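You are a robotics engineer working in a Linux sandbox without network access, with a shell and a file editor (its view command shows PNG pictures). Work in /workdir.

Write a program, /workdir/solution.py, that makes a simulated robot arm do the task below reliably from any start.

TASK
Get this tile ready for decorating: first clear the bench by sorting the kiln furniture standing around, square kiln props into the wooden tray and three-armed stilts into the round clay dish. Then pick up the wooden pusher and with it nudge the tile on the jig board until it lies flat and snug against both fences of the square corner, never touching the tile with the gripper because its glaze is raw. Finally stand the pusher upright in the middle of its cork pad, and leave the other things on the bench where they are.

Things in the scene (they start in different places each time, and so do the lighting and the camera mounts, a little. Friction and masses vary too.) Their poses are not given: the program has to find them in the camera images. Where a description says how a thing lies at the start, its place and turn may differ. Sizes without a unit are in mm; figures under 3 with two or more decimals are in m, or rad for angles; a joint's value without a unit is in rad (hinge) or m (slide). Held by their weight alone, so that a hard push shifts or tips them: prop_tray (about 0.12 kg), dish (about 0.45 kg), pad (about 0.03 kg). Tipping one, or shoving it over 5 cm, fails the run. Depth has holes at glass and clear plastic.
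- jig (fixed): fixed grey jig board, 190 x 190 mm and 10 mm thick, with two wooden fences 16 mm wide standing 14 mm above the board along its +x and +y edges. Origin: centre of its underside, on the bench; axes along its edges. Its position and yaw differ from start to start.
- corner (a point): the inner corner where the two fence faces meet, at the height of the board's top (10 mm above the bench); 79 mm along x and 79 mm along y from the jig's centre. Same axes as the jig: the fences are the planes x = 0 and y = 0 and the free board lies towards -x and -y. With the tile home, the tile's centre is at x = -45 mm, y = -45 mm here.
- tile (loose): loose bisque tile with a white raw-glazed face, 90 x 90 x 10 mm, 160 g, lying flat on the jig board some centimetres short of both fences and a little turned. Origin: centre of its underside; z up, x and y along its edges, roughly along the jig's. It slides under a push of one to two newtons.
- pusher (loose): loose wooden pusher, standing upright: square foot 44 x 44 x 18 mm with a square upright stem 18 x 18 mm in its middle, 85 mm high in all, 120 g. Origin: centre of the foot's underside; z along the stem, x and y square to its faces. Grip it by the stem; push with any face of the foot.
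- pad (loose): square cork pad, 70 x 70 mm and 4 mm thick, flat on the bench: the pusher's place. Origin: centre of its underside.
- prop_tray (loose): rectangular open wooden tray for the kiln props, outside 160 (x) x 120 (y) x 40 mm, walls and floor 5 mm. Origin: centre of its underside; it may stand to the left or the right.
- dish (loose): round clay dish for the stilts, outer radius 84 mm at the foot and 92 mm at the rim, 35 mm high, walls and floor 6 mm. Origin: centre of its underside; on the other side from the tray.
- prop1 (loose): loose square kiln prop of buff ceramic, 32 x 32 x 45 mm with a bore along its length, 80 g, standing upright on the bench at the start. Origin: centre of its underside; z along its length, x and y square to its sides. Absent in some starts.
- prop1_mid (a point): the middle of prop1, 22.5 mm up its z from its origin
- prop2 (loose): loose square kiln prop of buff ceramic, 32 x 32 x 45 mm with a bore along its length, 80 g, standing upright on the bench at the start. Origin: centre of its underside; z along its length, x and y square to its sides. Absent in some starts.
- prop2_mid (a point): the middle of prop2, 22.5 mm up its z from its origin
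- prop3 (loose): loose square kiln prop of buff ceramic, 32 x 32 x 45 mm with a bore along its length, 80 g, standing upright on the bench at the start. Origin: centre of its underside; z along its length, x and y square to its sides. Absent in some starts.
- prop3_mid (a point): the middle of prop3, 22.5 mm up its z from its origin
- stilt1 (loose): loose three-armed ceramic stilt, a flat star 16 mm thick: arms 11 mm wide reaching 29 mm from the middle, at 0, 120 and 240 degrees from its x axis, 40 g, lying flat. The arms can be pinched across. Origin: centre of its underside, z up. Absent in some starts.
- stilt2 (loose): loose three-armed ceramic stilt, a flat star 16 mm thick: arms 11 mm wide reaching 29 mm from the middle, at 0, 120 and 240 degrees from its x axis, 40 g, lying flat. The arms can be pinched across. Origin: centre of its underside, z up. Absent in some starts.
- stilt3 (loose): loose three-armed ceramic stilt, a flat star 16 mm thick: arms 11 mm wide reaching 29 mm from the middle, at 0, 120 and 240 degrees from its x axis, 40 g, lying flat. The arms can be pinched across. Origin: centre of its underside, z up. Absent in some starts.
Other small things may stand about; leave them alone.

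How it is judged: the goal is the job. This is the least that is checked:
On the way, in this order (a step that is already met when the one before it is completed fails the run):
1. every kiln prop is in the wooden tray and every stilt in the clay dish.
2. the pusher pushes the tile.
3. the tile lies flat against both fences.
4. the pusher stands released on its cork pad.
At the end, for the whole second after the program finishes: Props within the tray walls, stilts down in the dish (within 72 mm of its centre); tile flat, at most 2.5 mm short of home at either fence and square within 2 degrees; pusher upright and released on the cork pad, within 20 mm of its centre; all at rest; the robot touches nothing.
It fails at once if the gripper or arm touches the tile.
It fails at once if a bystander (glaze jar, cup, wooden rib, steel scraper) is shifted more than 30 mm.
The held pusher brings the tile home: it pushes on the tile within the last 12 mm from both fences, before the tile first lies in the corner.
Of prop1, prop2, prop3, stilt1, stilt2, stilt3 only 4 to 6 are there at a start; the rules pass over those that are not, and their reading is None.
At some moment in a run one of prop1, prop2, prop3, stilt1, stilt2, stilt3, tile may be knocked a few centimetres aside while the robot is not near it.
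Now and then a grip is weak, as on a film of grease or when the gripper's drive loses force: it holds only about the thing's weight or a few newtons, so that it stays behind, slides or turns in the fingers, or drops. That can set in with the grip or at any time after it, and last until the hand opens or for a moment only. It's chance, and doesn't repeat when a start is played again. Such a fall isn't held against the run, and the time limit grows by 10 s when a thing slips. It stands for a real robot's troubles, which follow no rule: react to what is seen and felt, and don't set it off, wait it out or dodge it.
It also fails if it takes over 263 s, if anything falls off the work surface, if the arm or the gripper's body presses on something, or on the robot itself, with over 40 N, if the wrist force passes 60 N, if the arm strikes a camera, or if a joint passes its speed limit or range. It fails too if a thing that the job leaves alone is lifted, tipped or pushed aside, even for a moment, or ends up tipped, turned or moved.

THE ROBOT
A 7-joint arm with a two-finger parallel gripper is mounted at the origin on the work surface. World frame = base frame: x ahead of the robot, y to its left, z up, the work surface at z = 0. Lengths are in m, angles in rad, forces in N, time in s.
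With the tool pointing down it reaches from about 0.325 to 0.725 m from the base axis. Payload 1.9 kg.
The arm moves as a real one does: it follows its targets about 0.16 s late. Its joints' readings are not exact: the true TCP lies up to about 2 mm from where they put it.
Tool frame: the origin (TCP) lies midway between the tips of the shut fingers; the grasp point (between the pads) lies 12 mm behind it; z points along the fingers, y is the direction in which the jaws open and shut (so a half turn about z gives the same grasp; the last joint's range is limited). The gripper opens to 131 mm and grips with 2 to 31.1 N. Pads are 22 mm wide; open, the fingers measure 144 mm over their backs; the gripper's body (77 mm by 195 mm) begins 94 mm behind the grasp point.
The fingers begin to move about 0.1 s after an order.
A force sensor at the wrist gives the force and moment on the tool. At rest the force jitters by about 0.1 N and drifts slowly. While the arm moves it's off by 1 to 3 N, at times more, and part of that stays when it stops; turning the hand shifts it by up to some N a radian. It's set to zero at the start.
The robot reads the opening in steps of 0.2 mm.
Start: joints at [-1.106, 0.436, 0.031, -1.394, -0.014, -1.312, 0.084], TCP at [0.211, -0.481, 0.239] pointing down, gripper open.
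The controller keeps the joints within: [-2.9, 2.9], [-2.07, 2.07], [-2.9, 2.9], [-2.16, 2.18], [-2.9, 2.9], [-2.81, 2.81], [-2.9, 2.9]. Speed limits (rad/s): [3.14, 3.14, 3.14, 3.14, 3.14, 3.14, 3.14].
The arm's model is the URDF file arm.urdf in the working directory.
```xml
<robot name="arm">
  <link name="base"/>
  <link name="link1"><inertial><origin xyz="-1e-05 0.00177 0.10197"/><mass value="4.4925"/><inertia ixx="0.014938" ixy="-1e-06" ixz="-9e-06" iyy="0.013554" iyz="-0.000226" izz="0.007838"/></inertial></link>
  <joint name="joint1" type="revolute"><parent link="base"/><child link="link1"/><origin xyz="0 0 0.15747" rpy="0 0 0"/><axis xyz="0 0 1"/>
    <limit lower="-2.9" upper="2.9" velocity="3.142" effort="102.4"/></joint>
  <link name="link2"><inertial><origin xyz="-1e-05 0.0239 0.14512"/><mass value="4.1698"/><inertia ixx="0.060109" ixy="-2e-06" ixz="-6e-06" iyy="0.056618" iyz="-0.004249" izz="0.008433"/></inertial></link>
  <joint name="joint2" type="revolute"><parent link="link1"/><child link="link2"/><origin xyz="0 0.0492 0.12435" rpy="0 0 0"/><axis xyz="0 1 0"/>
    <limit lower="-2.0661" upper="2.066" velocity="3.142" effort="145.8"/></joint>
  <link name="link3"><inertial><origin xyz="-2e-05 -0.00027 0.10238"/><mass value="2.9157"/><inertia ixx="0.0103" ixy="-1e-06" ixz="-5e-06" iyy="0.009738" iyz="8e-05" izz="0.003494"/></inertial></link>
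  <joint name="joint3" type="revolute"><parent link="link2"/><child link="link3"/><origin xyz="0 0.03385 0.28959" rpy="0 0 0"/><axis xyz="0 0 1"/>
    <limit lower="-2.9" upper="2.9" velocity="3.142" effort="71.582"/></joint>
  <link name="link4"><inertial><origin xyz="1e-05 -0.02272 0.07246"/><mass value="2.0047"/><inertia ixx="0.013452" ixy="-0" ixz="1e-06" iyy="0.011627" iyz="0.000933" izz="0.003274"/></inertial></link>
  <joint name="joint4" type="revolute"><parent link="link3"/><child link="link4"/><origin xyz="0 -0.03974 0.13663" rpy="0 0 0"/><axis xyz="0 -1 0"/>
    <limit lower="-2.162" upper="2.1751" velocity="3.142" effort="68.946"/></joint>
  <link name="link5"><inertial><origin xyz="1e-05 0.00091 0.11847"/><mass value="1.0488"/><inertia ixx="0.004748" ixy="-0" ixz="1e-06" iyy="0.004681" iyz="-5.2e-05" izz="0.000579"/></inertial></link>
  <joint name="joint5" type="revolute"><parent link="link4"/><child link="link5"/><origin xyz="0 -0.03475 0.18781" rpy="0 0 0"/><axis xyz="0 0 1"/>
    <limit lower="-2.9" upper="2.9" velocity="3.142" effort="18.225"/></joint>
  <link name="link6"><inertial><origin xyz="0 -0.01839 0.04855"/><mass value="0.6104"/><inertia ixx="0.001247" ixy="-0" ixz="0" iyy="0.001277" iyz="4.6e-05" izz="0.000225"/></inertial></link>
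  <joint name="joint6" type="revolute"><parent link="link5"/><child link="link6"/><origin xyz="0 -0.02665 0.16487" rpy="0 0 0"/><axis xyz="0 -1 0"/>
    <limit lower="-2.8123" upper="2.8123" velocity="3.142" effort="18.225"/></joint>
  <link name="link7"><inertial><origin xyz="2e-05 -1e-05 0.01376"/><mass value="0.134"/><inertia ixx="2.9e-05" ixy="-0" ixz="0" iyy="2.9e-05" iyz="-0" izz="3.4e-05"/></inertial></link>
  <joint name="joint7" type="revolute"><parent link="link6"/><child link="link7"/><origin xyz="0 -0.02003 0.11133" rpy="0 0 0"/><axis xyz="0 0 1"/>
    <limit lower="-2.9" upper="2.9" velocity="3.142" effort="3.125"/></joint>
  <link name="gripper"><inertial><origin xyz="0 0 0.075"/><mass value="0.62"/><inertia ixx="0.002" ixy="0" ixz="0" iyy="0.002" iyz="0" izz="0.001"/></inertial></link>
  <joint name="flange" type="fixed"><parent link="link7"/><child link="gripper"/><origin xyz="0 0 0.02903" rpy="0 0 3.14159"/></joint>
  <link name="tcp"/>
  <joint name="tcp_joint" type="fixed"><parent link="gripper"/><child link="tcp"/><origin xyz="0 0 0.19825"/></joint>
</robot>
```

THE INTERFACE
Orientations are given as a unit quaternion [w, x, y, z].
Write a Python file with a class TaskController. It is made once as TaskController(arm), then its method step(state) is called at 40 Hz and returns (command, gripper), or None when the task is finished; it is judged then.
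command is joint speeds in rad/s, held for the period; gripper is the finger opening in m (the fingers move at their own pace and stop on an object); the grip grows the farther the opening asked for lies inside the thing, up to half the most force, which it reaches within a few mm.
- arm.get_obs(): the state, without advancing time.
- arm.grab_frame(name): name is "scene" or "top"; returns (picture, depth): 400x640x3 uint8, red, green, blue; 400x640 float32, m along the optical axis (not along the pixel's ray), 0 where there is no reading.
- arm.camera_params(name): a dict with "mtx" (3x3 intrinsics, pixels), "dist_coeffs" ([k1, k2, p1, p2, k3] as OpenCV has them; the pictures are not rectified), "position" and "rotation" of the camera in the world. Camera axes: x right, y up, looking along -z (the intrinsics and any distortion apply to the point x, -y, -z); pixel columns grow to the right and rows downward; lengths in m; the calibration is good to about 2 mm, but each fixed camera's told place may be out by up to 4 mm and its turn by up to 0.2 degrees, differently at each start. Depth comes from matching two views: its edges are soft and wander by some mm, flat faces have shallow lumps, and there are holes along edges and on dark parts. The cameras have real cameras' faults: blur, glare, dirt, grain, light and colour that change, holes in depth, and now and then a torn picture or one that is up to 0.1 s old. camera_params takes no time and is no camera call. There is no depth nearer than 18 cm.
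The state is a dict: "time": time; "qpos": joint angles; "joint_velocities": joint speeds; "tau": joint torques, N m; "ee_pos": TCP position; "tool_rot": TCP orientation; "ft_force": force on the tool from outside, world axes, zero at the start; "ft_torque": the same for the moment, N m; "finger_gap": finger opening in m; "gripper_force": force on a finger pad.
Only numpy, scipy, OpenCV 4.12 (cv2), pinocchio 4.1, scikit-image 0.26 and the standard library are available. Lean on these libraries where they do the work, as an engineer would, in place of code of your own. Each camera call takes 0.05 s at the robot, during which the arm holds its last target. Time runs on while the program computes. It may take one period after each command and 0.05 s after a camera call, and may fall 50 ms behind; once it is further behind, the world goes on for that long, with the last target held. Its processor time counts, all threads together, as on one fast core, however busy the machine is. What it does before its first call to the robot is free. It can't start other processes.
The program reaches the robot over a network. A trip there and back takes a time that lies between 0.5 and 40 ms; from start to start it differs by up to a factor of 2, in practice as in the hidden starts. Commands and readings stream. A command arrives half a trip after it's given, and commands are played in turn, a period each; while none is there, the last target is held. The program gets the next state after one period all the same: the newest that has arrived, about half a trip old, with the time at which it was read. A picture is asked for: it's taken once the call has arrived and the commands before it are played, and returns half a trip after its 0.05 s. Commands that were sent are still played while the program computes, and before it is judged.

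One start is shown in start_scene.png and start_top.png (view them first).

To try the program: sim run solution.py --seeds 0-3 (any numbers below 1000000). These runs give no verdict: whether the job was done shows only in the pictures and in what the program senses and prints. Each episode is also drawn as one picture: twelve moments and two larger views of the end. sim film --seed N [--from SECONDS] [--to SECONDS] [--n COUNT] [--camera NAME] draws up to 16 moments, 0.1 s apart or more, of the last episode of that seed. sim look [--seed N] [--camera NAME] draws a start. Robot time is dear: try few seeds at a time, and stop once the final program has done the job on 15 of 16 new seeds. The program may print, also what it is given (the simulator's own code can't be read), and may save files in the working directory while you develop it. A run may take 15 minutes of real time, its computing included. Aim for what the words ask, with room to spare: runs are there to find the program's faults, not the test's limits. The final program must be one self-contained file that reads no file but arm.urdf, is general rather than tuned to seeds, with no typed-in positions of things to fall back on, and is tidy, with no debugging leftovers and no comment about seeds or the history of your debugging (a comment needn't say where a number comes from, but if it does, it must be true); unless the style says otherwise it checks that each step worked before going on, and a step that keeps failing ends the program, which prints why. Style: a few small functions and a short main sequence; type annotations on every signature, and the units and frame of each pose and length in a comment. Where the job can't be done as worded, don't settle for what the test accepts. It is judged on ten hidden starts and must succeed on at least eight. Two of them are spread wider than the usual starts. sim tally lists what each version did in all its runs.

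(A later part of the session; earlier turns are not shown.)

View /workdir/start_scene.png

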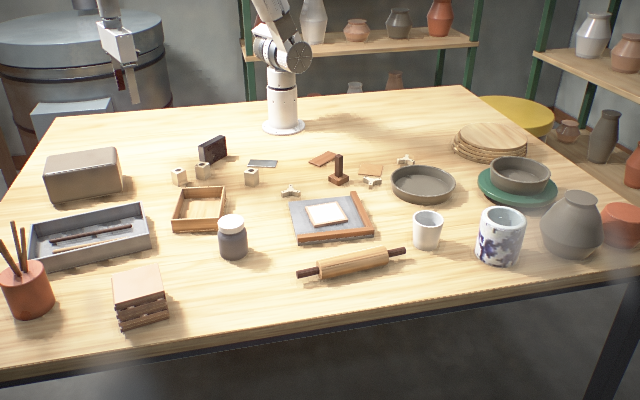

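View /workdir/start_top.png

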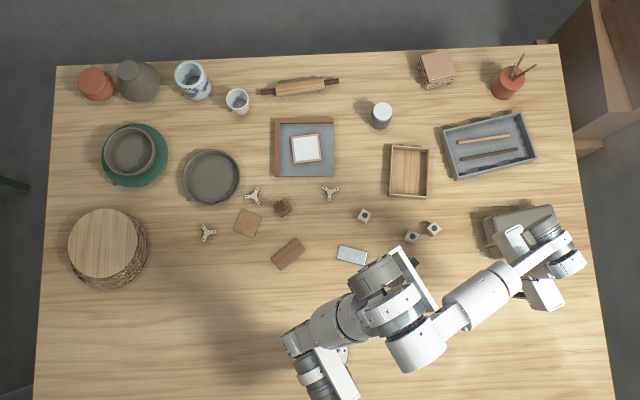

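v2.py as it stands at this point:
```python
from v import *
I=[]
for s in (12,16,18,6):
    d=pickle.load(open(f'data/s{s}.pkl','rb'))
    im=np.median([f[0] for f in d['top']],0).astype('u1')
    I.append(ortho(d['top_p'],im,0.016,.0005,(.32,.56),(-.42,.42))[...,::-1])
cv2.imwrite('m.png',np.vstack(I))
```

```bash
cd /workdir; cat > per.py <<'E'
from __future__ import annotations

from dataclasses import dataclass, replace
from itertools import product
from typing import Any, Callable, Generator, Iterable

import cv2
import numpy as np
import pinocchio as pin
from scipy import ndimage
from scipy.spatial import cKDTree
from scipy.spatial.transform import Rotation

Array = np.ndarray
cv2.setNumThreads(1)

# ---------------------------------------------------------------- shapes
# Outlines are counter-clockwise (n, 2) polygons; all lengths in m, in the thing's own frame.


def rect(length: float, width: float) -> Array:
    """Outline of a centred rectangle, length (m) along x and width (m) along y."""
    return np.array([[1, -1], [1, 1], [-1, 1], [-1, -1]]) * [length / 2, width / 2]


def circle(radius: float, corners: int = 36) -> Array:
    """Outline of a centred circle, radius in m."""
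    angles = np.arange(corners) * 2 * np.pi / corners
    return radius * np.c_[np.cos(angles), np.sin(angles)]


def turn(points: Array, yaw: float) -> Array:
    """Plane points (..., 2) turned by yaw (rad) about the origin."""
    c, s = np.cos(yaw), np.sin(yaw)
    return np.asarray(points) @ np.array([[c, s], [-s, c]])


def edge(start: Array, end: Array, facing: Array) -> Array:
    """Samples of a straight edge as rows: point (m), unit tangent, normal of the face it bounds."""
    start, span = np.array(start), np.subtract(end, start)
    length = np.linalg.norm(span)
    count = max(1, round(length / 0.004))
    return np.array([[*(start + span * (k + 0.5) / count), *(span / length), *facing] for k in range(count)])


def ring(outline: Array, z: float) -> Array:
    """Edges of an upward face at height z (m)."""
    return np.vstack([edge([*a, z], [*b, z], [0, 0, 1]) for a, b in zip(outline, np.roll(outline, -1, 0))])


def walls(outline: Array, foot: float, top: float | None = None) -> Array:
    """Bottom edges of the side faces at height foot (m), and their upright edges up to top (m) if given."""
    edges = []
    for a, b in zip(outline, np.roll(outline, -1, 0)):
        facing = np.array([b[1] - a[1], a[0] - b[0], 0]) / np.linalg.norm(b - a)
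        edges.append(edge([*a, foot], [*b, foot], facing))
        if top is not None:
            edges += [edge([*p, foot], [*p, top], facing)[::2] for p in (a, b)]
    return np.vstack(edges)


def block(outline: Array, foot: float, top: float) -> Array:
    """Edges of an upright prism between two heights (m)."""
    return np.vstack([ring(outline, top), walls(outline, foot, top)])


@dataclass(frozen=True, eq=False)
class Shape:
    name: str
    outline: Array   # footprint (m)
    height: float    # m
    face_z: float    # height (m) of the face whose edges the coarse search looks for
    period: float    # turn (rad) after which it looks the same
    edges: Array     # wire frame, rows as from edge()


STAR = np.vstack([turn([[0.010, -0.0055], [0.029, -0.0055], [0.029, 0.0055], [0.010, 0.0055]], k * 2 * np.pi / 3)
                  for k in range(3)])
FENCES = np.array([[79, -95], [95, -95], [95, 95], [-95, 95], [-95, 79], [79, 79]]) / 1000
PROP = Shape("prop", rect(0.032, 0.032), 0.045, 0.045, np.pi / 2,
             np.vstack([block(rect(0.032, 0.032), 0, 0.045), ring(circle(0.0085, 24), 0.045)]))
FALLEN_PROP = Shape("fallen prop", rect(0.045, 0.032), 0.032, 0.032, np.pi, block(rect(0.045, 0.032), 0, 0.032))
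STILT = Shape("stilt", STAR, 0.016, 0.016, 2 * np.pi / 3, ring(STAR, 0.016))
PUSHER = Shape("pusher", rect(0.044, 0.044), 0.085, 0.018, np.pi / 2,
               np.vstack([block(rect(0.044, 0.044), 0, 0.018), block(rect(0.018, 0.018), 0.018, 0.085)]))
PAD = Shape("pad", rect(0.07, 0.07), 0.004, 0.004, np.pi / 2, ring(rect(0.07, 0.07), 0.004))
TILE = Shape("tile", rect(0.09, 0.09), 0.01, 0.01, np.pi / 2,
             np.vstack([ring(rect(0.09, 0.09), 0.01), ring(rect(0.08, 0.08), 0.01)]))
JIG = Shape("jig", rect(0.19, 0.19), 0.01, 0.018, 2 * np.pi,
            np.vstack([ring(FENCES, 0.024), edge([-0.095, 0.079, 0.01], [-0.095, -0.095, 0.01], [0, 0, 1]),
                       edge([-0.095, -0.095, 0.01], [0.079, -0.095, 0.01], [0, 0, 1])]))
TRAY = Shape("tray", rect(0.16, 0.12), 0.04, 0.04, np.pi,
             np.vstack([block(rect(0.16, 0.12), 0, 0.04), ring(rect(0.15, 0.11), 0.04)]))
DISH = Shape("dish", circle(0.092), 0.035, 0.035, 0.0,
             np.vstack([ring(circle(0.092), 0.035), ring(circle(0.086), 0.035), walls(circle(0.084), 0)]))


@dataclass(frozen=True, eq=False)
class Thing:
    shape: Shape
    xy: Array        # origin, world frame (m)
    yaw: float       # rad about world z
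    z: float = 0.0   # height of the underside (m)
    score: float = 0.0

    def to_world(self, points: Array) -> Array:
        """Plane points (m) from the thing's frame into the world frame."""
        return self.xy + turn(points, self.yaw)

    def to_own(self, points: Array) -> Array:
        """Plane points (m) from the world frame into the thing's frame."""
        return turn(points - self.xy, -self.yaw)


# ---------------------------------------------------------------- vision
AREA_LOW, AREA_HIGH = np.array([0.18, -0.54]), np.array([0.82, 0.54])   # searched bench, world xy (m)
CELL = 0.002                                                           # m per cell of the bench maps
GRID = np.stack(np.meshgrid(*[np.arange(a, b, CELL) for a, b in zip(AREA_LOW, AREA_HIGH)], indexing="ij"), -1)
ZOOM = 2                                                               # pictures are enlarged this much
COLOUR_AXES = np.array([[1 / 3, 1 / 3, 1 / 3], [2, -2, 0], [0.75, 0.75, -1.5]], np.float32)


def edge_field(colour: Array) -> Array:
    """Edge direction as (cos, sin) of twice the gradient's angle, scaled by its strength among its neighbours."""
    gx, gy = cv2.Scharr(colour, -1, 1, 0, scale=1 / 32), cv2.Scharr(colour, -1, 0, 1, scale=1 / 32)
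    xx, yy, xy = (cv2.transform(a * b, np.ones((1, 3))) for a, b in ((gx, gx), (gy, gy), (gx, gy)))
    energy = xx + yy
    scale = energy + 0.5 * cv2.blur(energy, (13, 13)) + 0.008 ** 2
    return np.dstack([(xx - yy) / scale, 2 * xy / scale])


class View:
    """What one camera shows, from the median of several frames."""

    def __init__(self, params: dict[str, Any], frames: list[tuple[Array, Array]]) -> None:
        mtx, distortion = params["mtx"], params["dist_coeffs"]
        picture = np.sort([f[0] for f in frames], 0)[1:-1].mean(0, dtype=np.float32)
        picture = cv2.resize(cv2.undistort(picture, mtx, distortion), None, fx=ZOOM, fy=ZOOM,
                             interpolation=cv2.INTER_CUBIC)
        self.colour = cv2.transform(np.log(np.maximum(picture, 0) + 20), COLOUR_AXES)
        self.field = edge_field(self.colour)
        self.position = np.array(params["position"])   # world frame (m)
        axes = Rotation.from_quat(params["rotation"], scalar_first=True).as_matrix() * [1, -1, -1]
        self.matrix = np.array([[ZOOM, 0, (ZOOM - 1) / 2], [0, ZOOM, (ZOOM - 1) / 2], [0, 0, 1]]) @ mtx @ axes.T
        depths = np.array([f[1] for f in frames])
        readings = (depths > 0).sum(0)
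        depth = depths.sum(0) / np.maximum(readings, 1)
        v, u = np.nonzero(readings >= 2)
        rays = cv2.undistortPoints(np.c_[u, v].astype(np.float32), mtx, distortion)[:, 0]
        self.cloud = (np.c_[rays, np.ones(len(u))] * depth[v, u, None]) @ axes.T + self.position

    def project(self, points: Array) -> Array:
        """Pixels of world points (..., 3) in m."""
        p = (points - self.position) @ self.matrix.T
        return (p[..., :2] / p[..., 2:]).astype(np.float32)

    def plan(self, z: float) -> Array:
        """The picture laid out on GRID for the level plane at height z (m)."""
        plane = np.c_[[0, CELL, 0], [CELL, 0, 0], np.array([*AREA_LOW, z]) - self.position]
        return cv2.warpPerspective(self.colour, self.matrix @ plane, GRID.shape[1::-1],
                                   flags=cv2.INTER_LINEAR | cv2.WARP_INVERSE_MAP)

    def fit(self, thing: Thing, step: float = 0.002) -> Thing:
        """The pose near the given one whose wire frame lies best on the picture's edges; first step in m."""
        edges = thing.shape.edges
        size = np.linalg.norm(thing.shape.outline, axis=1).max()
        eye = np.r_[thing.to_own(self.position[:2]), self.position[2] - thing.z]
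        edges = edges[np.sum((eye - edges[:, :3]) * edges[:, 6:], 1) > 0]
        for stride in (step, step / 2, step / 5):
            shifts = np.array(list(product(range(-2, 3), repeat=2))) * stride
            tries = []
            for yaw in thing.yaw + np.arange(-2, 3) * stride / size:
                points = np.c_[thing.xy + turn(edges[:, :2], yaw), edges[:, 2] + thing.z]
                along = self.project(points + 0.005 * np.c_[turn(edges[:, 3:5], yaw), edges[:, 5]]) - self.project(points)
                weight, angle = np.linalg.norm(along, axis=1), 2 * np.arctan2(along[:, 0], -along[:, 1])
                pixels = self.project(points + np.c_[shifts, np.zeros(len(shifts))][:, None])
                seen = cv2.remap(self.field, pixels, None, cv2.INTER_LINEAR)
                scores = (seen[..., 0] * np.cos(angle) + seen[..., 1] * np.sin(angle)) @ weight / weight.sum()
                tries.append(replace(thing, xy=thing.xy + shifts[scores.argmax()], yaw=yaw, score=scores.max()))
            thing = max(tries, key=lambda t: t.score)
        return thing


def candidates(view: View, shape: Shape, z: float, count: int) -> list[Thing]:
    """The best rough matches of the shape's upward face over the whole bench, standing at height z (m)."""
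    field = edge_field(view.plan(z + shape.face_z))
    edges = shape.edges[(shape.edges[:, 8] > 0) & (abs(shape.edges[:, 2] - shape.face_z) < 0.01)]
    size = np.linalg.norm(shape.outline, axis=1).max()
    half = int(size / CELL) + 2
    yaws = np.arange(0, max(shape.period, 1e-6), 0.0045 / size)
    scores = []
    for yaw in yaws:
        cells = np.rint(turn(edges[:, :2], yaw) / CELL).astype(int) + half
        angle = 2 * np.arctan2(*(turn(edges[:, 3:5], yaw) * [1, -1]).T[::-1])
        kernel = np.zeros((2 * half + 1, 2 * half + 1, 2), np.float32)
        np.add.at(kernel, tuple(cells.T), np.c_[np.cos(angle), np.sin(angle)] / len(edges))
        scores.append(sum(cv2.filter2D(field[..., k], -1, kernel[..., k], borderType=cv2.BORDER_CONSTANT) for k in (0, 1)))
    best = np.max(scores, 0)
    peaks = np.argwhere(best == ndimage.maximum_filter(best, 11))
    peaks = peaks[np.argsort(-best[tuple(peaks.T)])[:count]]
    return [Thing(shape, GRID[i, j], yaws[np.argmax([s[i, j] for s in scores])], z, best[i, j]) for i, j in peaks]
E
cat > t1.py <<'E'
from per import *
import pickle,time,sys
from multiprocessing import Pool
def hgt(v,t,r=.012):
    c=v.cloud; d=np.linalg.norm(c[:,:2]-t.xy,axis=1)
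    a=c[d<r,2]; return np.percentile(a,80) if len(a) else np.nan
def go(s):
    d=pickle.load(open(f'data/s{s}.pkl','rb'))
    t0=time.process_time()
    T,S=View(d['top_p'],d['top']),View(d['scene_p'],d['scene'])
    out=f'--- {s} view {time.process_time()-t0:.2f}\n';R={}
    for sh,z,n in((JIG,0,2),(TILE,.01,2),(TRAY,0,2),(DISH,0,2),(PAD,0,3),(PUSHER,0,4),(PROP,0,6),(STILT,0,6)):
        t0=time.process_time()
        L=[]
        for c in candidates(T,sh,z,n):
            a=T.fit(c); b=S.fit(a,.005); L.append((c,a,b))
        L.sort(key=lambda l:-l[1].score-l[2].score); R[sh.name]=[(a.xy,a.yaw,a.score,b.xy,b.yaw,b.score,hgt(T,a)) for c,a,b in L]
        out+=f'{sh.name:7s}{time.process_time()-t0:.2f} '+' | '.join(f'{c.score:.2f} {a.score:.2f} {b.score:.2f} d{(b.xy-a.xy)[0]*1e3:.0f},{(b.xy-a.xy)[1]*1e3:.0f} h{hgt(T,a)*1e3:.0f}' for c,a,b in L[:5])+'\n'
    return out,R
if __name__=='__main__':
    r=Pool(4).map(go,range(24))
    pickle.dump([x[1] for x in r],open('R.pkl','wb'))
    for k in range(1,9):
        for s,x in enumerate(r): print(s,x[0].split('\n')[k])
    print(r[0][0][:30])
E
OMP_NUM_THREADS=1 python t1.py
```

```text
0 jig    2.62 0.75 0.77 0.76 d-13,1 h19 | 0.68 0.60 0.51 d4,-4 h23
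1 jig    2.45 0.73 0.76 0.79 d10,-9 h24 | 0.68 0.64 0.57 d9,-8 h24
2 jig    2.60 0.72 0.76 0.79 d-4,2 h30 | 0.63 0.58 0.51 d-5,2 h28
3 jig    2.53 0.71 0.80 0.78 d3,2 h18 | 0.64 0.65 0.48 d-14,1 h20
4 jig    2.67 0.72 0.73 0.81 d-1,3 h16 | 0.68 0.61 0.56 d-3,4 h14
5 jig    2.44 0.76 0.79 0.76 d1,-2 h23 | 0.72 0.69 0.46 d-1,-1 h22
6 jig    2.60 0.69 0.74 0.78 d4,1 h25 | 0.68 0.57 0.53 d3,1 h24
7 jig    2.46 0.67 0.73 0.81 d-1,4 h14 | 0.62 0.58 0.53 d-1,3 h17
8 jig    2.54 0.75 0.77 0.73 d10,-1 h24 | 0.69 0.63 0.50 d9,-1 h26
9 jig    2.69 0.69 0.73 0.78 d-6,1 h29 | 0.62 0.55 0.59 d-5,1 h33
10 jig    2.47 0.77 0.78 0.82 d6,3 h18 | 0.69 0.64 0.59 d4,4 h19
11 jig    2.73 0.74 0.76 0.82 d4,-2 h19 | 0.65 0.60 0.54 d2,-3 h16
12 jig    2.48 0.75 0.80 0.80 d9,-4 h26 | 0.69 0.64 0.54 d-7,0 h25
13 jig    2.54 0.68 0.74 0.81 d-3,-2 h36 | 0.65 0.56 0.62 d-4,-1 h37
14 jig    2.43 0.73 0.81 0.70 d1,-2 h22 | 0.63 0.61 0.42 d-12,-6 h22
15 jig    2.61 0.74 0.78 0.82 d4,-3 h20 | 0.62 0.61 0.56 d2,-2 h19
16 jig    2.40 0.72 0.77 0.79 d8,8 h24 | 0.69 0.61 0.53 d6,8 h24
17 jig    2.55 0.78 0.78 0.80 d11,-8 h22 | 0.71 0.66 0.57 d-6,-6 h22
18 jig    2.53 0.77 0.76 0.73 d9,0 h6 | 0.70 0.67 0.47 d6,2 h6
19 jig    2.48 0.78 0.79 0.82 d-5,-3 h21 | 0.68 0.63 0.54 d10,-6 h18
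20 jig    2.43 0.79 0.82 0.77 d4,0 h33 | 0.72 0.67 0.50 d-11,1 h32
21 jig    2.59 0.74 0.79 0.79 d-7,-4 h26 | 0.63 0.62 0.57 d10,-8 h28
22 jig    2.51 0.74 0.82 0.78 d-1,5 h27 | 0.64 0.60 0.60 d4,6 h30
23 jig    2.50 0.69 0.77 0.80 d0,7 h25 | 0.60 0.59 0.54 d0,6 h26
0 tile   0.44 0.73 0.73 0.73 d-15,1 h18 | 0.35 0.32 0.30 d-16,2 h17
1 tile   0.44 0.75 0.71 0.67 d8,-8 h24 | 0.35 0.33 0.26 d5,-7 h8
2 tile   0.45 0.69 0.69 0.70 d-4,2 h30 | 0.33 0.28 0.18 d0,-4 h12
3 tile   0.44 0.72 0.71 0.71 d1,2 h20 | 0.40 0.35 0.35 d-16,13 h8
4 tile   0.44 0.70 0.71 0.70 d-3,2 h14 | 0.44 0.41 0.27 d-11,9 h-6
5 tile   0.43 0.74 0.73 0.69 d-1,-2 h24 | 0.38 0.31 0.31 d-16,-9 h12
6 tile   0.45 0.69 0.68 0.58 d4,1 h27 | 0.36 0.34 0.29 d-5,-1 h33
7 tile   0.44 0.74 0.73 0.67 d-4,3 h15 | 0.37 0.38 0.31 d13,-4 h0
8 tile   0.45 0.70 0.71 0.64 d10,2 h26 | 0.39 0.38 0.25 d16,-4 h10
9 tile   0.46 0.70 0.69 0.70 d-8,1 h30 | 0.39 0.38 0.37 d2,3 h11
10 tile   0.44 0.74 0.74 0.71 d4,4 h18 | 0.43 0.40 0.27 d-9,6 h-1
11 tile   0.44 0.71 0.74 0.71 d1,-3 h17 | 0.36 0.29 0.33 d3,6 h4
12 tile   0.44 0.71 0.70 0.71 d9,-3 h25 | 0.39 0.32 0.30 d-17,-12 h11
13 tile   0.43 0.73 0.70 0.69 d-3,-1 h36 | 0.33 0.31 0.34 d-6,5 h18
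14 tile   0.44 0.72 0.72 0.68 d1,-2 h22 | 0.37 0.35 0.16 d8,-5 h-1
15 tile   0.45 0.71 0.70 0.70 d4,-3 h20 | 0.32 0.29 0.32 d-9,-3 h2
16 tile   0.43 0.72 0.72 0.70 d8,8 h21 | 0.35 0.33 0.34 d1,8 h3
17 tile   0.44 0.76 0.73 0.68 d10,-8 h20 | 0.37 0.36 0.37 d-11,-5 h-2
18 tile   0.44 0.72 0.71 0.72 d9,1 h4 | 0.41 0.39 0.30 d-17,9 h-12
19 tile   0.45 0.72 0.72 0.72 d-5,-3 h20 | 0.43 0.42 0.28 d-1,-13 h1
20 tile   0.45 0.71 0.72 0.71 d4,2 h32 | 0.36 0.31 0.36 d11,5 h15
21 tile   0.44 0.71 0.69 0.73 d-9,-4 h27 | 0.43 0.41 0.32 d1,-15 h4
22 tile   0.44 0.70 0.70 0.67 d-4,5 h29 | 0.33 0.31 0.24 d-17,13 h6
23 tile   0.44 0.71 0.70 0.67 d-1,6 h26 | 0.35 0.33 0.27 d-5,1 h2
0 tray   1.26 0.67 0.58 0.55 d-12,-2 h7 | 0.45 0.45 0.31 d-17,-17 h-0
1 tray   1.21 0.63 0.51 0.51 d11,-10 h7 | 0.55 0.37 0.52 d-9,-7 h6
2 tray   1.27 0.57 0.53 0.45 d0,2 h15 | 0.43 0.37 0.42 d-0,6 h29
3 tray   1.21 0.66 0.60 0.54 d5,3 h5 | 0.50 0.38 0.17 d-4,9 h9
4 tray   1.26 0.59 0.61 0.54 d-3,5 h8 | 0.50 0.45 0.29 d2,4 h2
5 tray   1.17 0.61 0.57 0.49 d3,2 h16 | 0.51 0.47 0.30 d5,14 h15
6 tray   1.26 0.42 0.34 0.32 d-6,-14 h30 | 0.43 0.37 0.22 d-4,0 h26
7 tray   1.18 0.60 0.60 0.58 d-0,4 h0 | 0.45 0.36 0.36 d11,-2 h15
8 tray   1.24 0.64 0.58 0.46 d10,3 h9 | 0.49 0.43 0.39 d2,-17 h9
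9 tray   1.27 0.52 0.45 0.57 d-3,0 h11 | 0.41 0.35 0.38 d-11,-12 h24
10 tray   1.20 0.59 0.54 0.50 d1,4 h8 | 0.45 0.48 0.50 d0,4 h1
11 tray   1.23 0.64 0.67 0.55 d5,-3 h7 | 0.50 0.44 0.55 d-16,-3 h7
12 tray   1.26 0.60 0.55 0.57 d12,-5 h13 | 0.39 0.40 0.50 d4,0 h10
13 tray   1.20 0.56 0.46 0.55 d-1,-1 h23 | 0.46 0.37 0.30 d12,8 h21
14 tray   1.22 0.64 0.58 0.47 d2,-3 h6 | 0.44 0.39 0.18 d11,-5 h2
15 tray   1.26 0.57 0.55 0.45 d4,-3 h7 | 0.43 0.36 0.40 d8,-5 h21
16 tray   1.20 0.58 0.53 0.54 d10,7 h7 | 0.45 0.39 0.48 d2,11 h8
17 tray   1.21 0.63 0.59 0.51 d15,-9 h9 | 0.48 0.46 0.52 d12,16 h8
18 tray   1.23 0.62 0.55 0.54 d12,0 h-5 | 0.50 0.39 0.55 d-16,0 h-4
19 tray   1.20 0.63 0.64 0.57 d-4,-2 h9 | 0.57 0.47 0.27 d-3,0 h10
20 tray   1.25 0.59 0.56 0.48 d6,3 h19 | 0.48 0.45 0.48 d3,-17 h18
21 tray   1.20 0.60 0.60 0.51 d-6,-5 h12 | 0.44 0.43 0.23 d-4,-5 h9
22 tray   1.28 0.60 0.52 0.47 d4,9 h8 | 0.44 0.42 0.33 d17,-0 h32
23 tray   1.24 0.59 0.61 0.63 d0,6 h9 | 0.45 0.41 0.32 d3,0 h10
0 dish   0.06 0.68 0.65 0.49 d-15,5 h6 | 0.44 0.41 0.14 d-17,10 h8
1 dish   0.06 0.69 0.65 0.57 d10,-9 h10 | 0.39 0.38 0.57 d-8,12 h8
2 dish   0.07 0.64 0.62 0.50 d-6,1 h10 | 0.40 0.36 0.20 d17,7 h16
3 dish   0.06 0.63 0.65 0.47 d4,-3 h9 | 0.42 0.39 0.21 d17,16 h11
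4 dish   0.07 0.65 0.63 0.60 d1,0 h5 | 0.33 0.30 0.26 d-6,9 h14
5 dish   0.06 0.68 0.65 0.48 d0,-2 h14 | 0.46 0.44 0.32 d-1,17 h18
6 dish   0.06 0.60 0.58 0.46 d4,1 h14 | 0.36 0.32 0.45 d-17,5 h13
7 dish   0.06 0.68 0.65 0.62 d-5,4 h2 | 0.43 0.38 0.12 d15,-9 h1
8 dish   0.07 0.62 0.59 0.56 d11,-2 h3 | 0.30 0.29 0.24 d8,-17 h25
9 dish   0.06 0.56 0.53 0.45 d-8,3 h14 | 0.38 0.36 0.16 d8,-2 h11
10 dish   0.06 0.68 0.65 0.46 d10,3 h8 | 0.44 0.40 0.35 d-7,17 h3
11 dish   0.06 0.66 0.62 0.54 d3,-4 h4 | 0.43 0.39 0.54 d-17,-17 h-0
12 dish   0.07 0.66 0.64 0.43 d11,2 h9 | 0.45 0.41 0.13 d17,-17 h10
13 dish   0.06 0.61 0.57 0.56 d-4,-1 h20 | 0.31 0.27 0.29 d17,-4 h37
14 dish   0.07 0.64 0.65 0.48 d3,-2 h-1 | 0.42 0.38 0.15 d16,4 h3
15 dish   0.06 0.60 0.62 0.59 d4,-3 h7 | 0.45 0.43 0.24 d17,-17 h4
16 dish   0.06 0.67 0.64 0.51 d12,10 h10 | 0.44 0.40 0.51 d15,-13 h10
17 dish   0.06 0.68 0.64 0.46 d11,-8 h6 | 0.43 0.43 0.46 d9,15 h2
18 dish   0.06 0.63 0.58 0.57 d8,2 h-8 | 0.34 0.30 0.23 d10,7 h5
19 dish   0.06 0.67 0.63 0.48 d-5,-4 h11 | 0.49 0.46 0.29 d3,-17 h9
20 dish   0.06 0.65 0.62 0.48 d5,2 h20 | 0.42 0.39 0.23 d17,-4 h21
21 dish   0.06 0.67 0.67 0.52 d-10,-3 h16 | 0.43 0.41 0.48 d17,9 h12
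22 dish   0.07 0.67 0.64 0.45 d-4,4 h12 | 0.43 0.40 0.20 d17,12 h11
23 dish   0.06 0.63 0.62 0.57 d-1,8 h5 | 0.41 0.37 0.22 d17,1 h8
0 pad    0.36 0.84 0.83 0.70 d-14,-2 h-2 | 0.41 0.39 0.70 d8,-2 h-2 | 0.41 0.42 0.28 d-9,1 h2
1 pad    0.36 0.77 0.74 0.72 d10,-7 h6 | 0.43 0.46 0.39 d-12,-10 h6 | 0.45 0.43 0.37 d5,-10 h6
2 pad    0.36 0.76 0.78 0.69 d0,1 h13 | 0.43 0.42 0.47 d5,1 h7 | 0.39 0.41 0.21 d-9,6 h11
3 pad    0.37 0.76 0.78 0.77 d8,3 h9 | 0.55 0.55 0.39 d-12,14 h0 | 0.55 0.50 0.23 d11,5 h11
4 pad    0.35 0.83 0.81 0.76 d-1,2 h7 | 0.50 0.49 0.56 d6,2 h-7 | 0.47 0.41 0.34 d10,0 h-7
5 pad    0.36 0.70 0.69 0.61 d4,-2 h11 | 0.45 0.42 0.33 d-4,-3 h8 | 0.45 0.40 0.27 d9,0 h12
6 pad    0.36 0.37 0.39 0.31 d-6,4 h17 | 0.40 0.35 0.35 d9,0 h30 | 0.39 0.39 0.30 d-4,3 h30
7 pad    0.36 0.72 0.75 0.68 d2,5 h0 | 0.44 0.35 0.43 d3,6 h-4 | 0.45 0.42 0.13 d-14,3 h-4
8 pad    0.38 0.75 0.74 0.75 d17,-3 h10 | 0.45 0.46 0.39 d9,0 h3 | 0.44 0.40 0.43 d15,4 h2
9 pad    0.36 0.62 0.64 0.66 d-9,3 h10 | 0.36 0.36 0.37 d-10,0 h13 | 0.38 0.31 0.32 d1,2 h7
10 pad    0.37 0.69 0.67 0.65 d10,4 h7 | 0.43 0.41 0.41 d11,0 h-1 | 0.42 0.41 0.21 d-11,1 h6
11 pad    0.37 0.72 0.72 0.66 d2,-5 h1 | 0.46 0.39 0.52 d8,-3 h6 | 0.42 0.39 0.42 d7,-3 h-4
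12 pad    0.37 0.80 0.76 0.73 d17,-6 h5 | 0.45 0.44 0.49 d11,-4 h9 | 0.44 0.45 0.36 d12,-4 h5
13 pad    0.37 0.55 0.55 0.63 d4,-2 h12 | 0.43 0.44 0.40 d-11,2 h20 | 0.37 0.36 0.31 d-10,5 h36
14 pad    0.36 0.67 0.65 0.50 d0,-3 h0 | 0.42 0.38 0.33 d9,-2 h-5 | 0.47 0.47 0.24 d-1,-4 h-1
15 pad    0.37 0.77 0.76 0.73 d12,-2 h8 | 0.43 0.44 0.41 d-1,-12 h6 | 0.42 0.40 0.28 d10,9 h-4
16 pad    0.37 0.74 0.79 0.72 d15,9 h5 | 0.42 0.39 0.30 d-1,9 h5 | 0.42 0.33 0.27 d14,8 h4
17 pad    0.37 0.74 0.75 0.66 d11,-9 h6 | 0.43 0.41 0.41 d5,-9 h7 | 0.43 0.40 0.17 d15,-3 h51
18 pad    0.37 0.65 0.70 0.77 d14,1 h-13 | 0.48 0.49 0.43 d-9,-8 h-16 | 0.45 0.40 0.38 d-8,10 h-13
19 pad    0.36 0.85 0.84 0.77 d-3,-4 h6 | 0.43 0.46 0.42 d-9,-4 h2 | 0.47 0.47 0.22 d-14,-4 h7
20 pad    0.38 0.70 0.72 0.54 d7,2 h18 | 0.42 0.38 0.44 d9,-1 h12 | 0.41 0.44 0.38 d10,1 h16
21 pad    0.36 0.73 0.75 0.69 d-7,-4 h13 | 0.48 0.46 0.54 d1,-3 h5 | 0.49 0.48 0.40 d-3,-4 h6
22 pad    0.37 0.69 0.69 0.69 d3,5 h8 | 0.40 0.38 0.31 d14,5 h9 | 0.40 0.41 0.22 d17,-17 h4
23 pad    0.37 0.75 0.74 0.70 d4,6 h7 | 0.45 0.40 0.49 d6,14 h1 | 0.47 0.46 0.19 d10,-16 h-1
0 pusher 0.22 0.58 0.59 0.53 d-17,4 h62 | 0.52 0.43 0.17 d5,-3 h3 | 0.52 0.33 0.08 d10,5 h1 | 0.43 0.28 0.11 d3,-14 h6
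1 pusher 0.22 0.77 0.64 0.36 d10,-10 h68 | 0.55 0.39 0.10 d1,4 h9 | 0.58 0.34 0.06 d3,-7 h12 | 0.46 0.30 0.08 d1,13 h10
2 pusher 0.22 0.49 0.44 0.43 d-5,2 h68 | 0.52 0.43 0.08 d-10,2 h12 | 0.46 0.28 0.11 d12,9 h17 | 0.50 0.31 0.03 d4,12 h14
3 pusher 0.23 0.66 0.56 0.41 d4,2 h65 | 0.52 0.42 0.12 d-6,1 h13 | 0.47 0.24 0.20 d6,3 h7 | 0.52 0.30 0.07 d-10,11 h13
4 pusher 0.21 0.56 0.48 0.48 d-3,-2 h59 | 0.56 0.41 0.07 d-8,0 h5 | 0.57 0.34 0.10 d17,-2 h0 | 0.44 0.30 0.11 d12,5 h-5
5 pusher 0.22 0.76 0.65 0.46 d-3,-4 h78 | 0.57 0.41 0.10 d-12,-15 h14 | 0.60 0.34 0.13 d-8,-7 h11 | 0.44 0.25 0.07 d-6,-1 h12
6 pusher 0.21 0.56 0.40 0.12 d-1,3 h15 | 0.58 0.34 0.13 d-7,10 h14 | 0.41 0.24 0.17 d12,11 h12 | 0.42 0.31 0.07 d11,0 h15
7 pusher 0.22 0.50 0.55 0.39 d-6,4 h61 | 0.56 0.42 0.10 d-17,8 h1 | 0.46 0.37 0.06 d1,4 h8 | 0.55 0.33 0.05 d-12,6 h-0
8 pusher 0.22 0.53 0.49 0.53 d12,-3 h62 | 0.57 0.44 0.11 d-4,7 h10 | 0.57 0.34 0.07 d4,5 h8 | 0.43 0.24 0.10 d10,3 h12
9 pusher 0.22 0.67 0.53 0.47 d-4,0 h70 | 0.52 0.38 0.04 d-10,11 h9 | 0.53 0.31 0.07 d-6,4 h9 | 0.45 0.27 0.04 d-9,-10 h18
10 pusher 0.21 0.59 0.59 0.46 d7,4 h61 | 0.52 0.39 0.06 d3,10 h8 | 0.55 0.33 0.08 d-12,14 h1 | 0.43 0.31 0.07 d-11,-5 h4
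11 pusher 0.23 0.61 0.61 0.49 d2,-3 h53 | 0.47 0.37 0.07 d-4,4 h5 | 0.46 0.30 0.09 d7,4 h-8 | 0.52 0.28 0.10 d10,4 h-8
12 pusher 0.22 0.65 0.58 0.46 d14,-6 h71 | 0.50 0.33 0.22 d-10,-13 h7 | 0.51 0.36 0.06 d-4,2 h13 | 0.52 0.32 0.03 d-6,7 h8
13 pusher 0.23 0.42 0.37 0.52 d0,0 h77 | 0.50 0.40 0.08 d-11,8 h18 | 0.51 0.33 0.07 d3,17 h18 | 0.43 0.25 0.10 d6,7 h15
14 pusher 0.22 0.59 0.54 0.35 d1,-3 h62 | 0.55 0.41 0.09 d5,-1 h7 | 0.54 0.30 0.08 d-8,-10 h9 | 0.48 0.26 0.09 d4,1 h10
15 pusher 0.23 0.50 0.51 0.57 d5,-2 h64 | 0.51 0.39 0.09 d-1,2 h9 | 0.50 0.31 0.08 d0,-5 h2 | 0.55 0.33 0.03 d-3,8 h8
16 pusher 0.22 0.63 0.50 0.45 d10,7 h64 | 0.50 0.34 0.11 d2,12 h9 | 0.51 0.30 0.06 d6,17 h5 | 0.48 0.18 0.17 d-4,13 h6
17 pusher 0.22 0.62 0.56 0.41 d13,-10 h64 | 0.55 0.43 0.10 d0,0 h10 | 0.56 0.31 0.18 d-10,-14 h-0 | 0.54 0.34 0.07 d0,15 h6
18 pusher 0.22 0.52 0.56 0.50 d12,-2 h49 | 0.59 0.46 0.20 d-3,4 h-7 | 0.57 0.36 0.11 d5,17 h-5 | 0.43 0.34 0.08 d-4,-10 h-6
19 pusher 0.22 0.56 0.53 0.49 d-6,-2 h70 | 0.50 0.41 0.10 d17,-2 h5 | 0.49 0.33 0.09 d17,-7 h3 | 0.53 0.29 0.10 d-16,1 h-0
20 pusher 0.22 0.72 0.62 0.47 d8,0 h78 | 0.55 0.43 0.10 d-3,5 h15 | 0.44 0.36 0.11 d6,-10 h19 | 0.54 0.34 0.05 d3,10 h20
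21 pusher 0.22 0.64 0.56 0.33 d-10,-4 h73 | 0.49 0.40 0.08 d-11,8 h11 | 0.50 0.32 0.06 d-16,6 h10 | 0.44 0.18 0.13 d-3,-14 h10
22 pusher 0.22 0.52 0.40 0.04 d-11,-7 h8 | 0.54 0.35 0.06 d-12,13 h2 | 0.54 0.34 0.06 d13,-11 h10 | 0.46 0.27 0.10 d0,0 h6
23 pusher 0.22 0.56 0.45 0.41 d-1,7 h67 | 0.53 0.40 0.14 d17,-7 h8 | 0.53 0.31 0.05 d17,-8 h11 | 0.51 0.23 0.12 d-6,-3 h2
0 prop   0.19 0.70 0.62 0.47 d-17,1 h42 | 0.66 0.59 0.24 d-9,-1 h43 | 0.29 0.23 0.24 d-12,-11 h21 | 0.29 0.32 0.11 d-11,-10 h25 | 0.32 0.23 0.20 d-11,-10 h1
1 prop   0.20 0.65 0.66 0.67 d10,-9 h47 | 0.65 0.62 0.46 d10,-10 h47 | 0.65 0.60 0.47 d12,-8 h44 | 0.29 0.23 0.28 d-14,7 h66 | 0.29 0.28 0.17 d-1,-15 h41
2 prop   0.20 0.64 0.59 0.64 d-3,3 h50 | 0.67 0.60 0.49 d-2,2 h52 | 0.64 0.60 0.44 d-5,2 h45 | 0.32 0.27 0.22 d16,0 h25 | 0.32 0.29 0.20 d0,-14 h70
3 prop   0.20 0.70 0.62 0.58 d2,1 h46 | 0.69 0.65 0.52 d3,3 h49 | 0.68 0.61 0.54 d3,0 h45 | 0.31 0.22 0.35 d13,-9 h6 | 0.30 0.25 0.24 d-12,16 h71
4 prop   0.19 0.64 0.59 0.53 d-4,1 h39 | 0.33 0.29 0.32 d1,-4 h7 | 0.27 0.15 0.35 d-11,-13 h-2 | 0.30 0.22 0.13 d-12,3 h58 | 0.27 0.18 0.17 d7,-3 h-1
5 prop   0.20 0.69 0.62 0.54 d-2,-3 h52 | 0.72 0.58 0.56 d-4,-2 h48 | 0.37 0.34 0.17 d8,-3 h14 | 0.31 0.23 0.17 d-4,-3 h35 | 0.33 0.25 0.13 d-1,15 h74
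6 prop   0.19 0.66 0.59 0.55 d4,1 h50 | 0.70 0.62 0.45 d5,4 h50 | 0.31 0.24 0.41 d3,-4 h24 | 0.30 0.23 0.29 d15,-1 h28 | 0.27 0.16 0.21 d5,8 h9
7 prop   0.20 0.65 0.62 0.59 d-5,5 h42 | 0.69 0.63 0.54 d-4,5 h39 | 0.34 0.35 0.24 d2,6 h0 | 0.31 0.26 0.18 d7,2 h11 | 0.32 0.24 0.18 d-6,13 h62
8 prop   0.20 0.70 0.69 0.55 d13,-3 h42 | 0.72 0.63 0.53 d11,2 h46 | 0.29 0.22 0.32 d-6,17 h71 | 0.32 0.27 0.19 d11,-7 h1 | 0.29 0.29 0.09 d-12,-10 h60
9 prop   0.20 0.66 0.64 0.50 d-7,1 h53 | 0.62 0.56 0.58 d-9,1 h47 | 0.64 0.60 0.48 d-5,0 h47 | 0.30 0.25 0.26 d7,4 h36 | 0.31 0.28 0.19 d-5,-16 h7
10 prop   0.20 0.68 0.63 0.63 d5,2 h43 | 0.67 0.67 0.56 d5,3 h45 | 0.68 0.58 0.62 d5,4 h40 | 0.29 0.23 0.20 d-9,-17 h13 | 0.28 0.31 0.10 d-9,4 h58
11 prop   0.21 0.62 0.61 0.55 d2,-2 h37 | 0.66 0.64 0.52 d2,-2 h36 | 0.71 0.66 0.48 d1,-3 h43 | 0.29 0.22 0.26 d-13,11 h63 | 0.29 0.23 0.16 d-8,-17 h19
12 prop   0.20 0.70 0.67 0.57 d11,-3 h44 | 0.73 0.64 0.57 d11,-3 h48 | 0.32 0.29 0.31 d-8,3 h2 | 0.33 0.30 0.23 d-8,-12 h14 | 0.29 0.20 0.32 d-12,13 h72
13 prop   0.20 0.70 0.69 0.53 d0,-3 h52 | 0.71 0.66 0.54 d0,-3 h54 | 0.73 0.63 0.53 d0,-4 h52 | 0.29 0.22 0.21 d8,-15 h29 | 0.32 0.23 0.16 d-17,-3 h13
14 prop   0.20 0.73 0.62 0.58 d0,-3 h41 | 0.72 0.66 0.49 d0,-1 h43 | 0.73 0.62 0.44 d4,-2 h45 | 0.29 0.23 0.30 d10,-7 h-2 | 0.34 0.27 0.16 d-5,3 h62
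15 prop   0.21 0.77 0.66 0.64 d4,-2 h42 | 0.75 0.66 0.62 d4,-3 h45 | 0.69 0.64 0.56 d4,-2 h42 | 0.28 0.20 0.18 d-13,6 h65 | 0.30 0.24 0.14 d-8,-1 h2
16 prop   0.20 0.69 0.64 0.60 d9,7 h45 | 0.68 0.64 0.49 d8,8 h43 | 0.62 0.59 0.53 d9,7 h36 | 0.28 0.22 0.29 d8,17 h21 | 0.33 0.24 0.19 d13,17 h27
17 prop   0.19 0.68 0.70 0.58 d13,-9 h40 | 0.67 0.63 0.54 d12,-8 h39 | 0.69 0.64 0.45 d12,-7 h47 | 0.31 0.25 0.28 d9,-13 h4 | 0.30 0.26 0.24 d-17,0 h62
18 prop   0.20 0.68 0.67 0.58 d10,2 h32 | 0.68 0.65 0.55 d11,3 h27 | 0.67 0.64 0.55 d10,2 h26 | 0.36 0.30 0.41 d-17,1 h8 | 0.30 0.26 0.27 d10,-6 h32
19 prop   0.19 0.65 0.58 0.58 d-8,-4 h42 | 0.65 0.61 0.54 d-8,-2 h39 | 0.70 0.57 0.52 d-9,-5 h41 | 0.30 0.22 0.25 d-17,10 h65 | 0.29 0.30 0.15 d-14,-12 h66
20 prop   0.20 0.65 0.63 0.61 d5,2 h53 | 0.63 0.61 0.60 d4,2 h52 | 0.72 0.64 0.56 d4,4 h59 | 0.32 0.32 0.29 d4,-2 h39 | 0.30 0.26 0.21 d7,-6 h30
21 prop   0.19 0.70 0.65 0.54 d-8,-4 h48 | 0.73 0.62 0.52 d-9,-3 h45 | 0.64 0.55 0.51 d-8,-5 h45 | 0.32 0.33 0.30 d2,16 h9 | 0.31 0.19 0.26 d-1,-11 h9
22 prop   0.20 0.69 0.60 0.57 d-4,5 h47 | 0.68 0.57 0.55 d-4,5 h47 | 0.28 0.28 0.22 d9,2 h1 | 0.28 0.25 0.17 d1,-2 h2 | 0.28 0.21 0.19 d-2,-3 h40
23 prop   0.20 0.72 0.64 0.56 d-3,7 h43 | 0.67 0.60 0.57 d-2,7 h44 | 0.76 0.69 0.44 d-2,7 h44 | 0.33 0.23 0.29 d3,-7 h2 | 0.32 0.25 0.15 d-16,14 h67
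0 stilt  0.28 0.61 0.71 0.54 d-16,-1 h12 | 0.51 0.65 0.48 d-17,1 h10 | 0.31 0.33 0.26 d-5,3 h13 | 0.30 0.31 0.28 d2,-15 h4 | 0.31 0.30 0.20 d2,10 h14
1 stilt  0.28 0.67 0.72 0.56 d11,-10 h22 | 0.67 0.67 0.57 d13,-8 h16 | 0.56 0.64 0.43 d9,-9 h17 | 0.32 0.31 0.32 d-8,17 h5 | 0.32 0.30 0.24 d-3,-3 h-2
2 stilt  0.28 0.52 0.67 0.59 d-4,3 h12 | 0.55 0.68 0.53 d0,3 h20 | 0.57 0.63 0.55 d-5,2 h16 | 0.30 0.31 0.29 d0,-11 h18 | 0.32 0.30 0.30 d-13,-4 h19
3 stilt  0.28 0.62 0.66 0.57 d3,2 h16 | 0.62 0.69 0.44 d4,0 h15 | 0.32 0.30 0.35 d4,2 h20 | 0.31 0.33 0.25 d3,-14 h9 | 0.32 0.29 0.29 d-8,15 h8
4 stilt  0.28 0.54 0.62 0.58 d-3,-1 h14 | 0.60 0.59 0.49 d-7,4 h11 | 0.51 0.50 0.48 d-4,3 h4 | 0.31 0.30 0.35 d6,-17 h-4 | 0.37 0.37 0.27 d13,-2 h1
5 stilt  0.28 0.66 0.69 0.59 d-3,-3 h24 | 0.60 0.70 0.56 d0,-3 h18 | 0.56 0.65 0.49 d-1,-4 h17 | 0.31 0.32 0.20 d15,9 h19 | 0.31 0.33 0.19 d-11,-6 h37
6 stilt  0.28 0.68 0.71 0.61 d4,2 h21 | 0.61 0.65 0.60 d3,1 h21 | 0.65 0.67 0.56 d4,1 h22 | 0.29 0.29 0.24 d4,-11 h33 | 0.28 0.26 0.23 d-5,0 h15
7 stilt  0.29 0.64 0.69 0.48 d-6,3 h10 | 0.51 0.60 0.54 d-4,5 h10 | 0.31 0.29 0.30 d5,3 h1 | 0.31 0.26 0.33 d12,-3 h13 | 0.31 0.31 0.19 d-4,6 h-4
8 stilt  0.29 0.69 0.72 0.64 d11,4 h13 | 0.58 0.71 0.62 d10,3 h13 | 0.55 0.71 0.58 d10,2 h15 | 0.32 0.32 0.29 d-1,-11 h6 | 0.30 0.32 0.27 d-5,-8 h4
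9 stilt  0.28 0.54 0.66 0.56 d-6,1 h16 | 0.53 0.61 0.48 d-4,2 h19 | 0.64 0.67 0.37 d-8,2 h17 | 0.30 0.30 0.30 d-7,7 h22 | 0.30 0.23 0.35 d8,-5 h7
10 stilt  0.28 0.64 0.70 0.59 d5,4 h15 | 0.65 0.68 0.58 d5,2 h15 | 0.62 0.67 0.49 d8,4 h6 | 0.34 0.33 0.27 d1,-14 h3 | 0.30 0.31 0.22 d-12,12 h1
11 stilt  0.30 0.56 0.65 0.67 d3,-3 h8 | 0.62 0.68 0.58 d2,-3 h12 | 0.63 0.69 0.54 d3,-4 h9 | 0.30 0.30 0.25 d-17,-14 h24 | 0.31 0.30 0.22 d1,-3 h-5
12 stilt  0.29 0.54 0.67 0.59 d12,-2 h20 | 0.69 0.70 0.54 d11,-4 h16 | 0.32 0.33 0.27 d-5,0 h30 | 0.32 0.32 0.24 d-5,2 h15 | 0.32 0.29 0.27 d-9,-5 h15
13 stilt  0.28 0.67 0.70 0.64 d-1,0 h22 | 0.60 0.70 0.62 d0,-1 h25 | 0.67 0.67 0.54 d0,2 h21 | 0.29 0.28 0.26 d-6,9 h24 | 0.31 0.31 0.21 d0,-6 h32
14 stilt  0.28 0.73 0.72 0.61 d3,-2 h13 | 0.63 0.72 0.52 d4,-2 h11 | 0.66 0.71 0.50 d7,-3 h8 | 0.31 0.29 0.15 d-15,-7 h86 | 0.32 0.30 0.13 d10,-9 h82
15 stilt  0.29 0.65 0.72 0.62 d6,-1 h13 | 0.62 0.73 0.57 d5,-2 h17 | 0.62 0.73 0.50 d6,-3 h9 | 0.30 0.30 0.24 d-7,-5 h19 | 0.31 0.29 0.21 d-9,8 h19
16 stilt  0.27 0.70 0.70 0.58 d9,8 h15 | 0.65 0.70 0.49 d10,8 h16 | 0.57 0.63 0.49 d9,7 h10 | 0.33 0.31 0.30 d-11,8 h6 | 0.30 0.31 0.24 d14,5 h17
17 stilt  0.28 0.69 0.71 0.64 d12,-8 h10 | 0.62 0.72 0.63 d14,-7 h12 | 0.61 0.71 0.60 d12,-8 h9 | 0.33 0.35 0.24 d-4,5 h6 | 0.31 0.31 0.25 d14,-14 h16
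18 stilt  0.28 0.53 0.68 0.62 d9,0 h-3 | 0.31 0.33 0.30 d-7,-8 h1 | 0.33 0.33 0.22 d5,15 h4 | 0.36 0.38 0.18 d10,1 h-3 | 0.31 0.31 0.24 d-10,1 h-2
19 stilt  0.27 0.64 0.65 0.49 d-8,-2 h15 | 0.30 0.31 0.32 d-4,0 h2 | 0.30 0.27 0.35 d9,-15 h1 | 0.32 0.33 0.29 d5,-4 h0 | 0.33 0.34 0.26 d-5,0 h12
20 stilt  0.28 0.59 0.71 0.62 d5,3 h24 | 0.67 0.68 0.55 d7,3 h23 | 0.64 0.70 0.52 d8,0 h26 | 0.32 0.31 0.33 d-11,1 h13 | 0.31 0.28 0.31 d-17,-6 h20
21 stilt  0.27 0.58 0.70 0.60 d-8,-4 h20 | 0.57 0.67 0.50 d-7,-4 h22 | 0.65 0.67 0.50 d-9,-4 h22 | 0.32 0.34 0.23 d-1,5 h13 | 0.33 0.31 0.17 d-3,8 h17
22 stilt  0.28 0.57 0.68 0.60 d-4,6 h17 | 0.62 0.69 0.58 d-4,5 h18 | 0.29 0.30 0.33 d10,-5 h13 | 0.31 0.32 0.23 d11,1 h16 | 0.29 0.26 0.28 d4,3 h9
23 stilt  0.29 0.62 0.68 0.61 d0,7 h15 | 0.65 0.69 0.52 d-2,6 h19 | 0.60 0.66 0.51 d-1,7 h10 | 0.31 0.32 0.24 d12,-1 h6 | 0.31 0.30 0.24 d9,10 h22
--- 0 view 0.25
jig    2.62 0.
```

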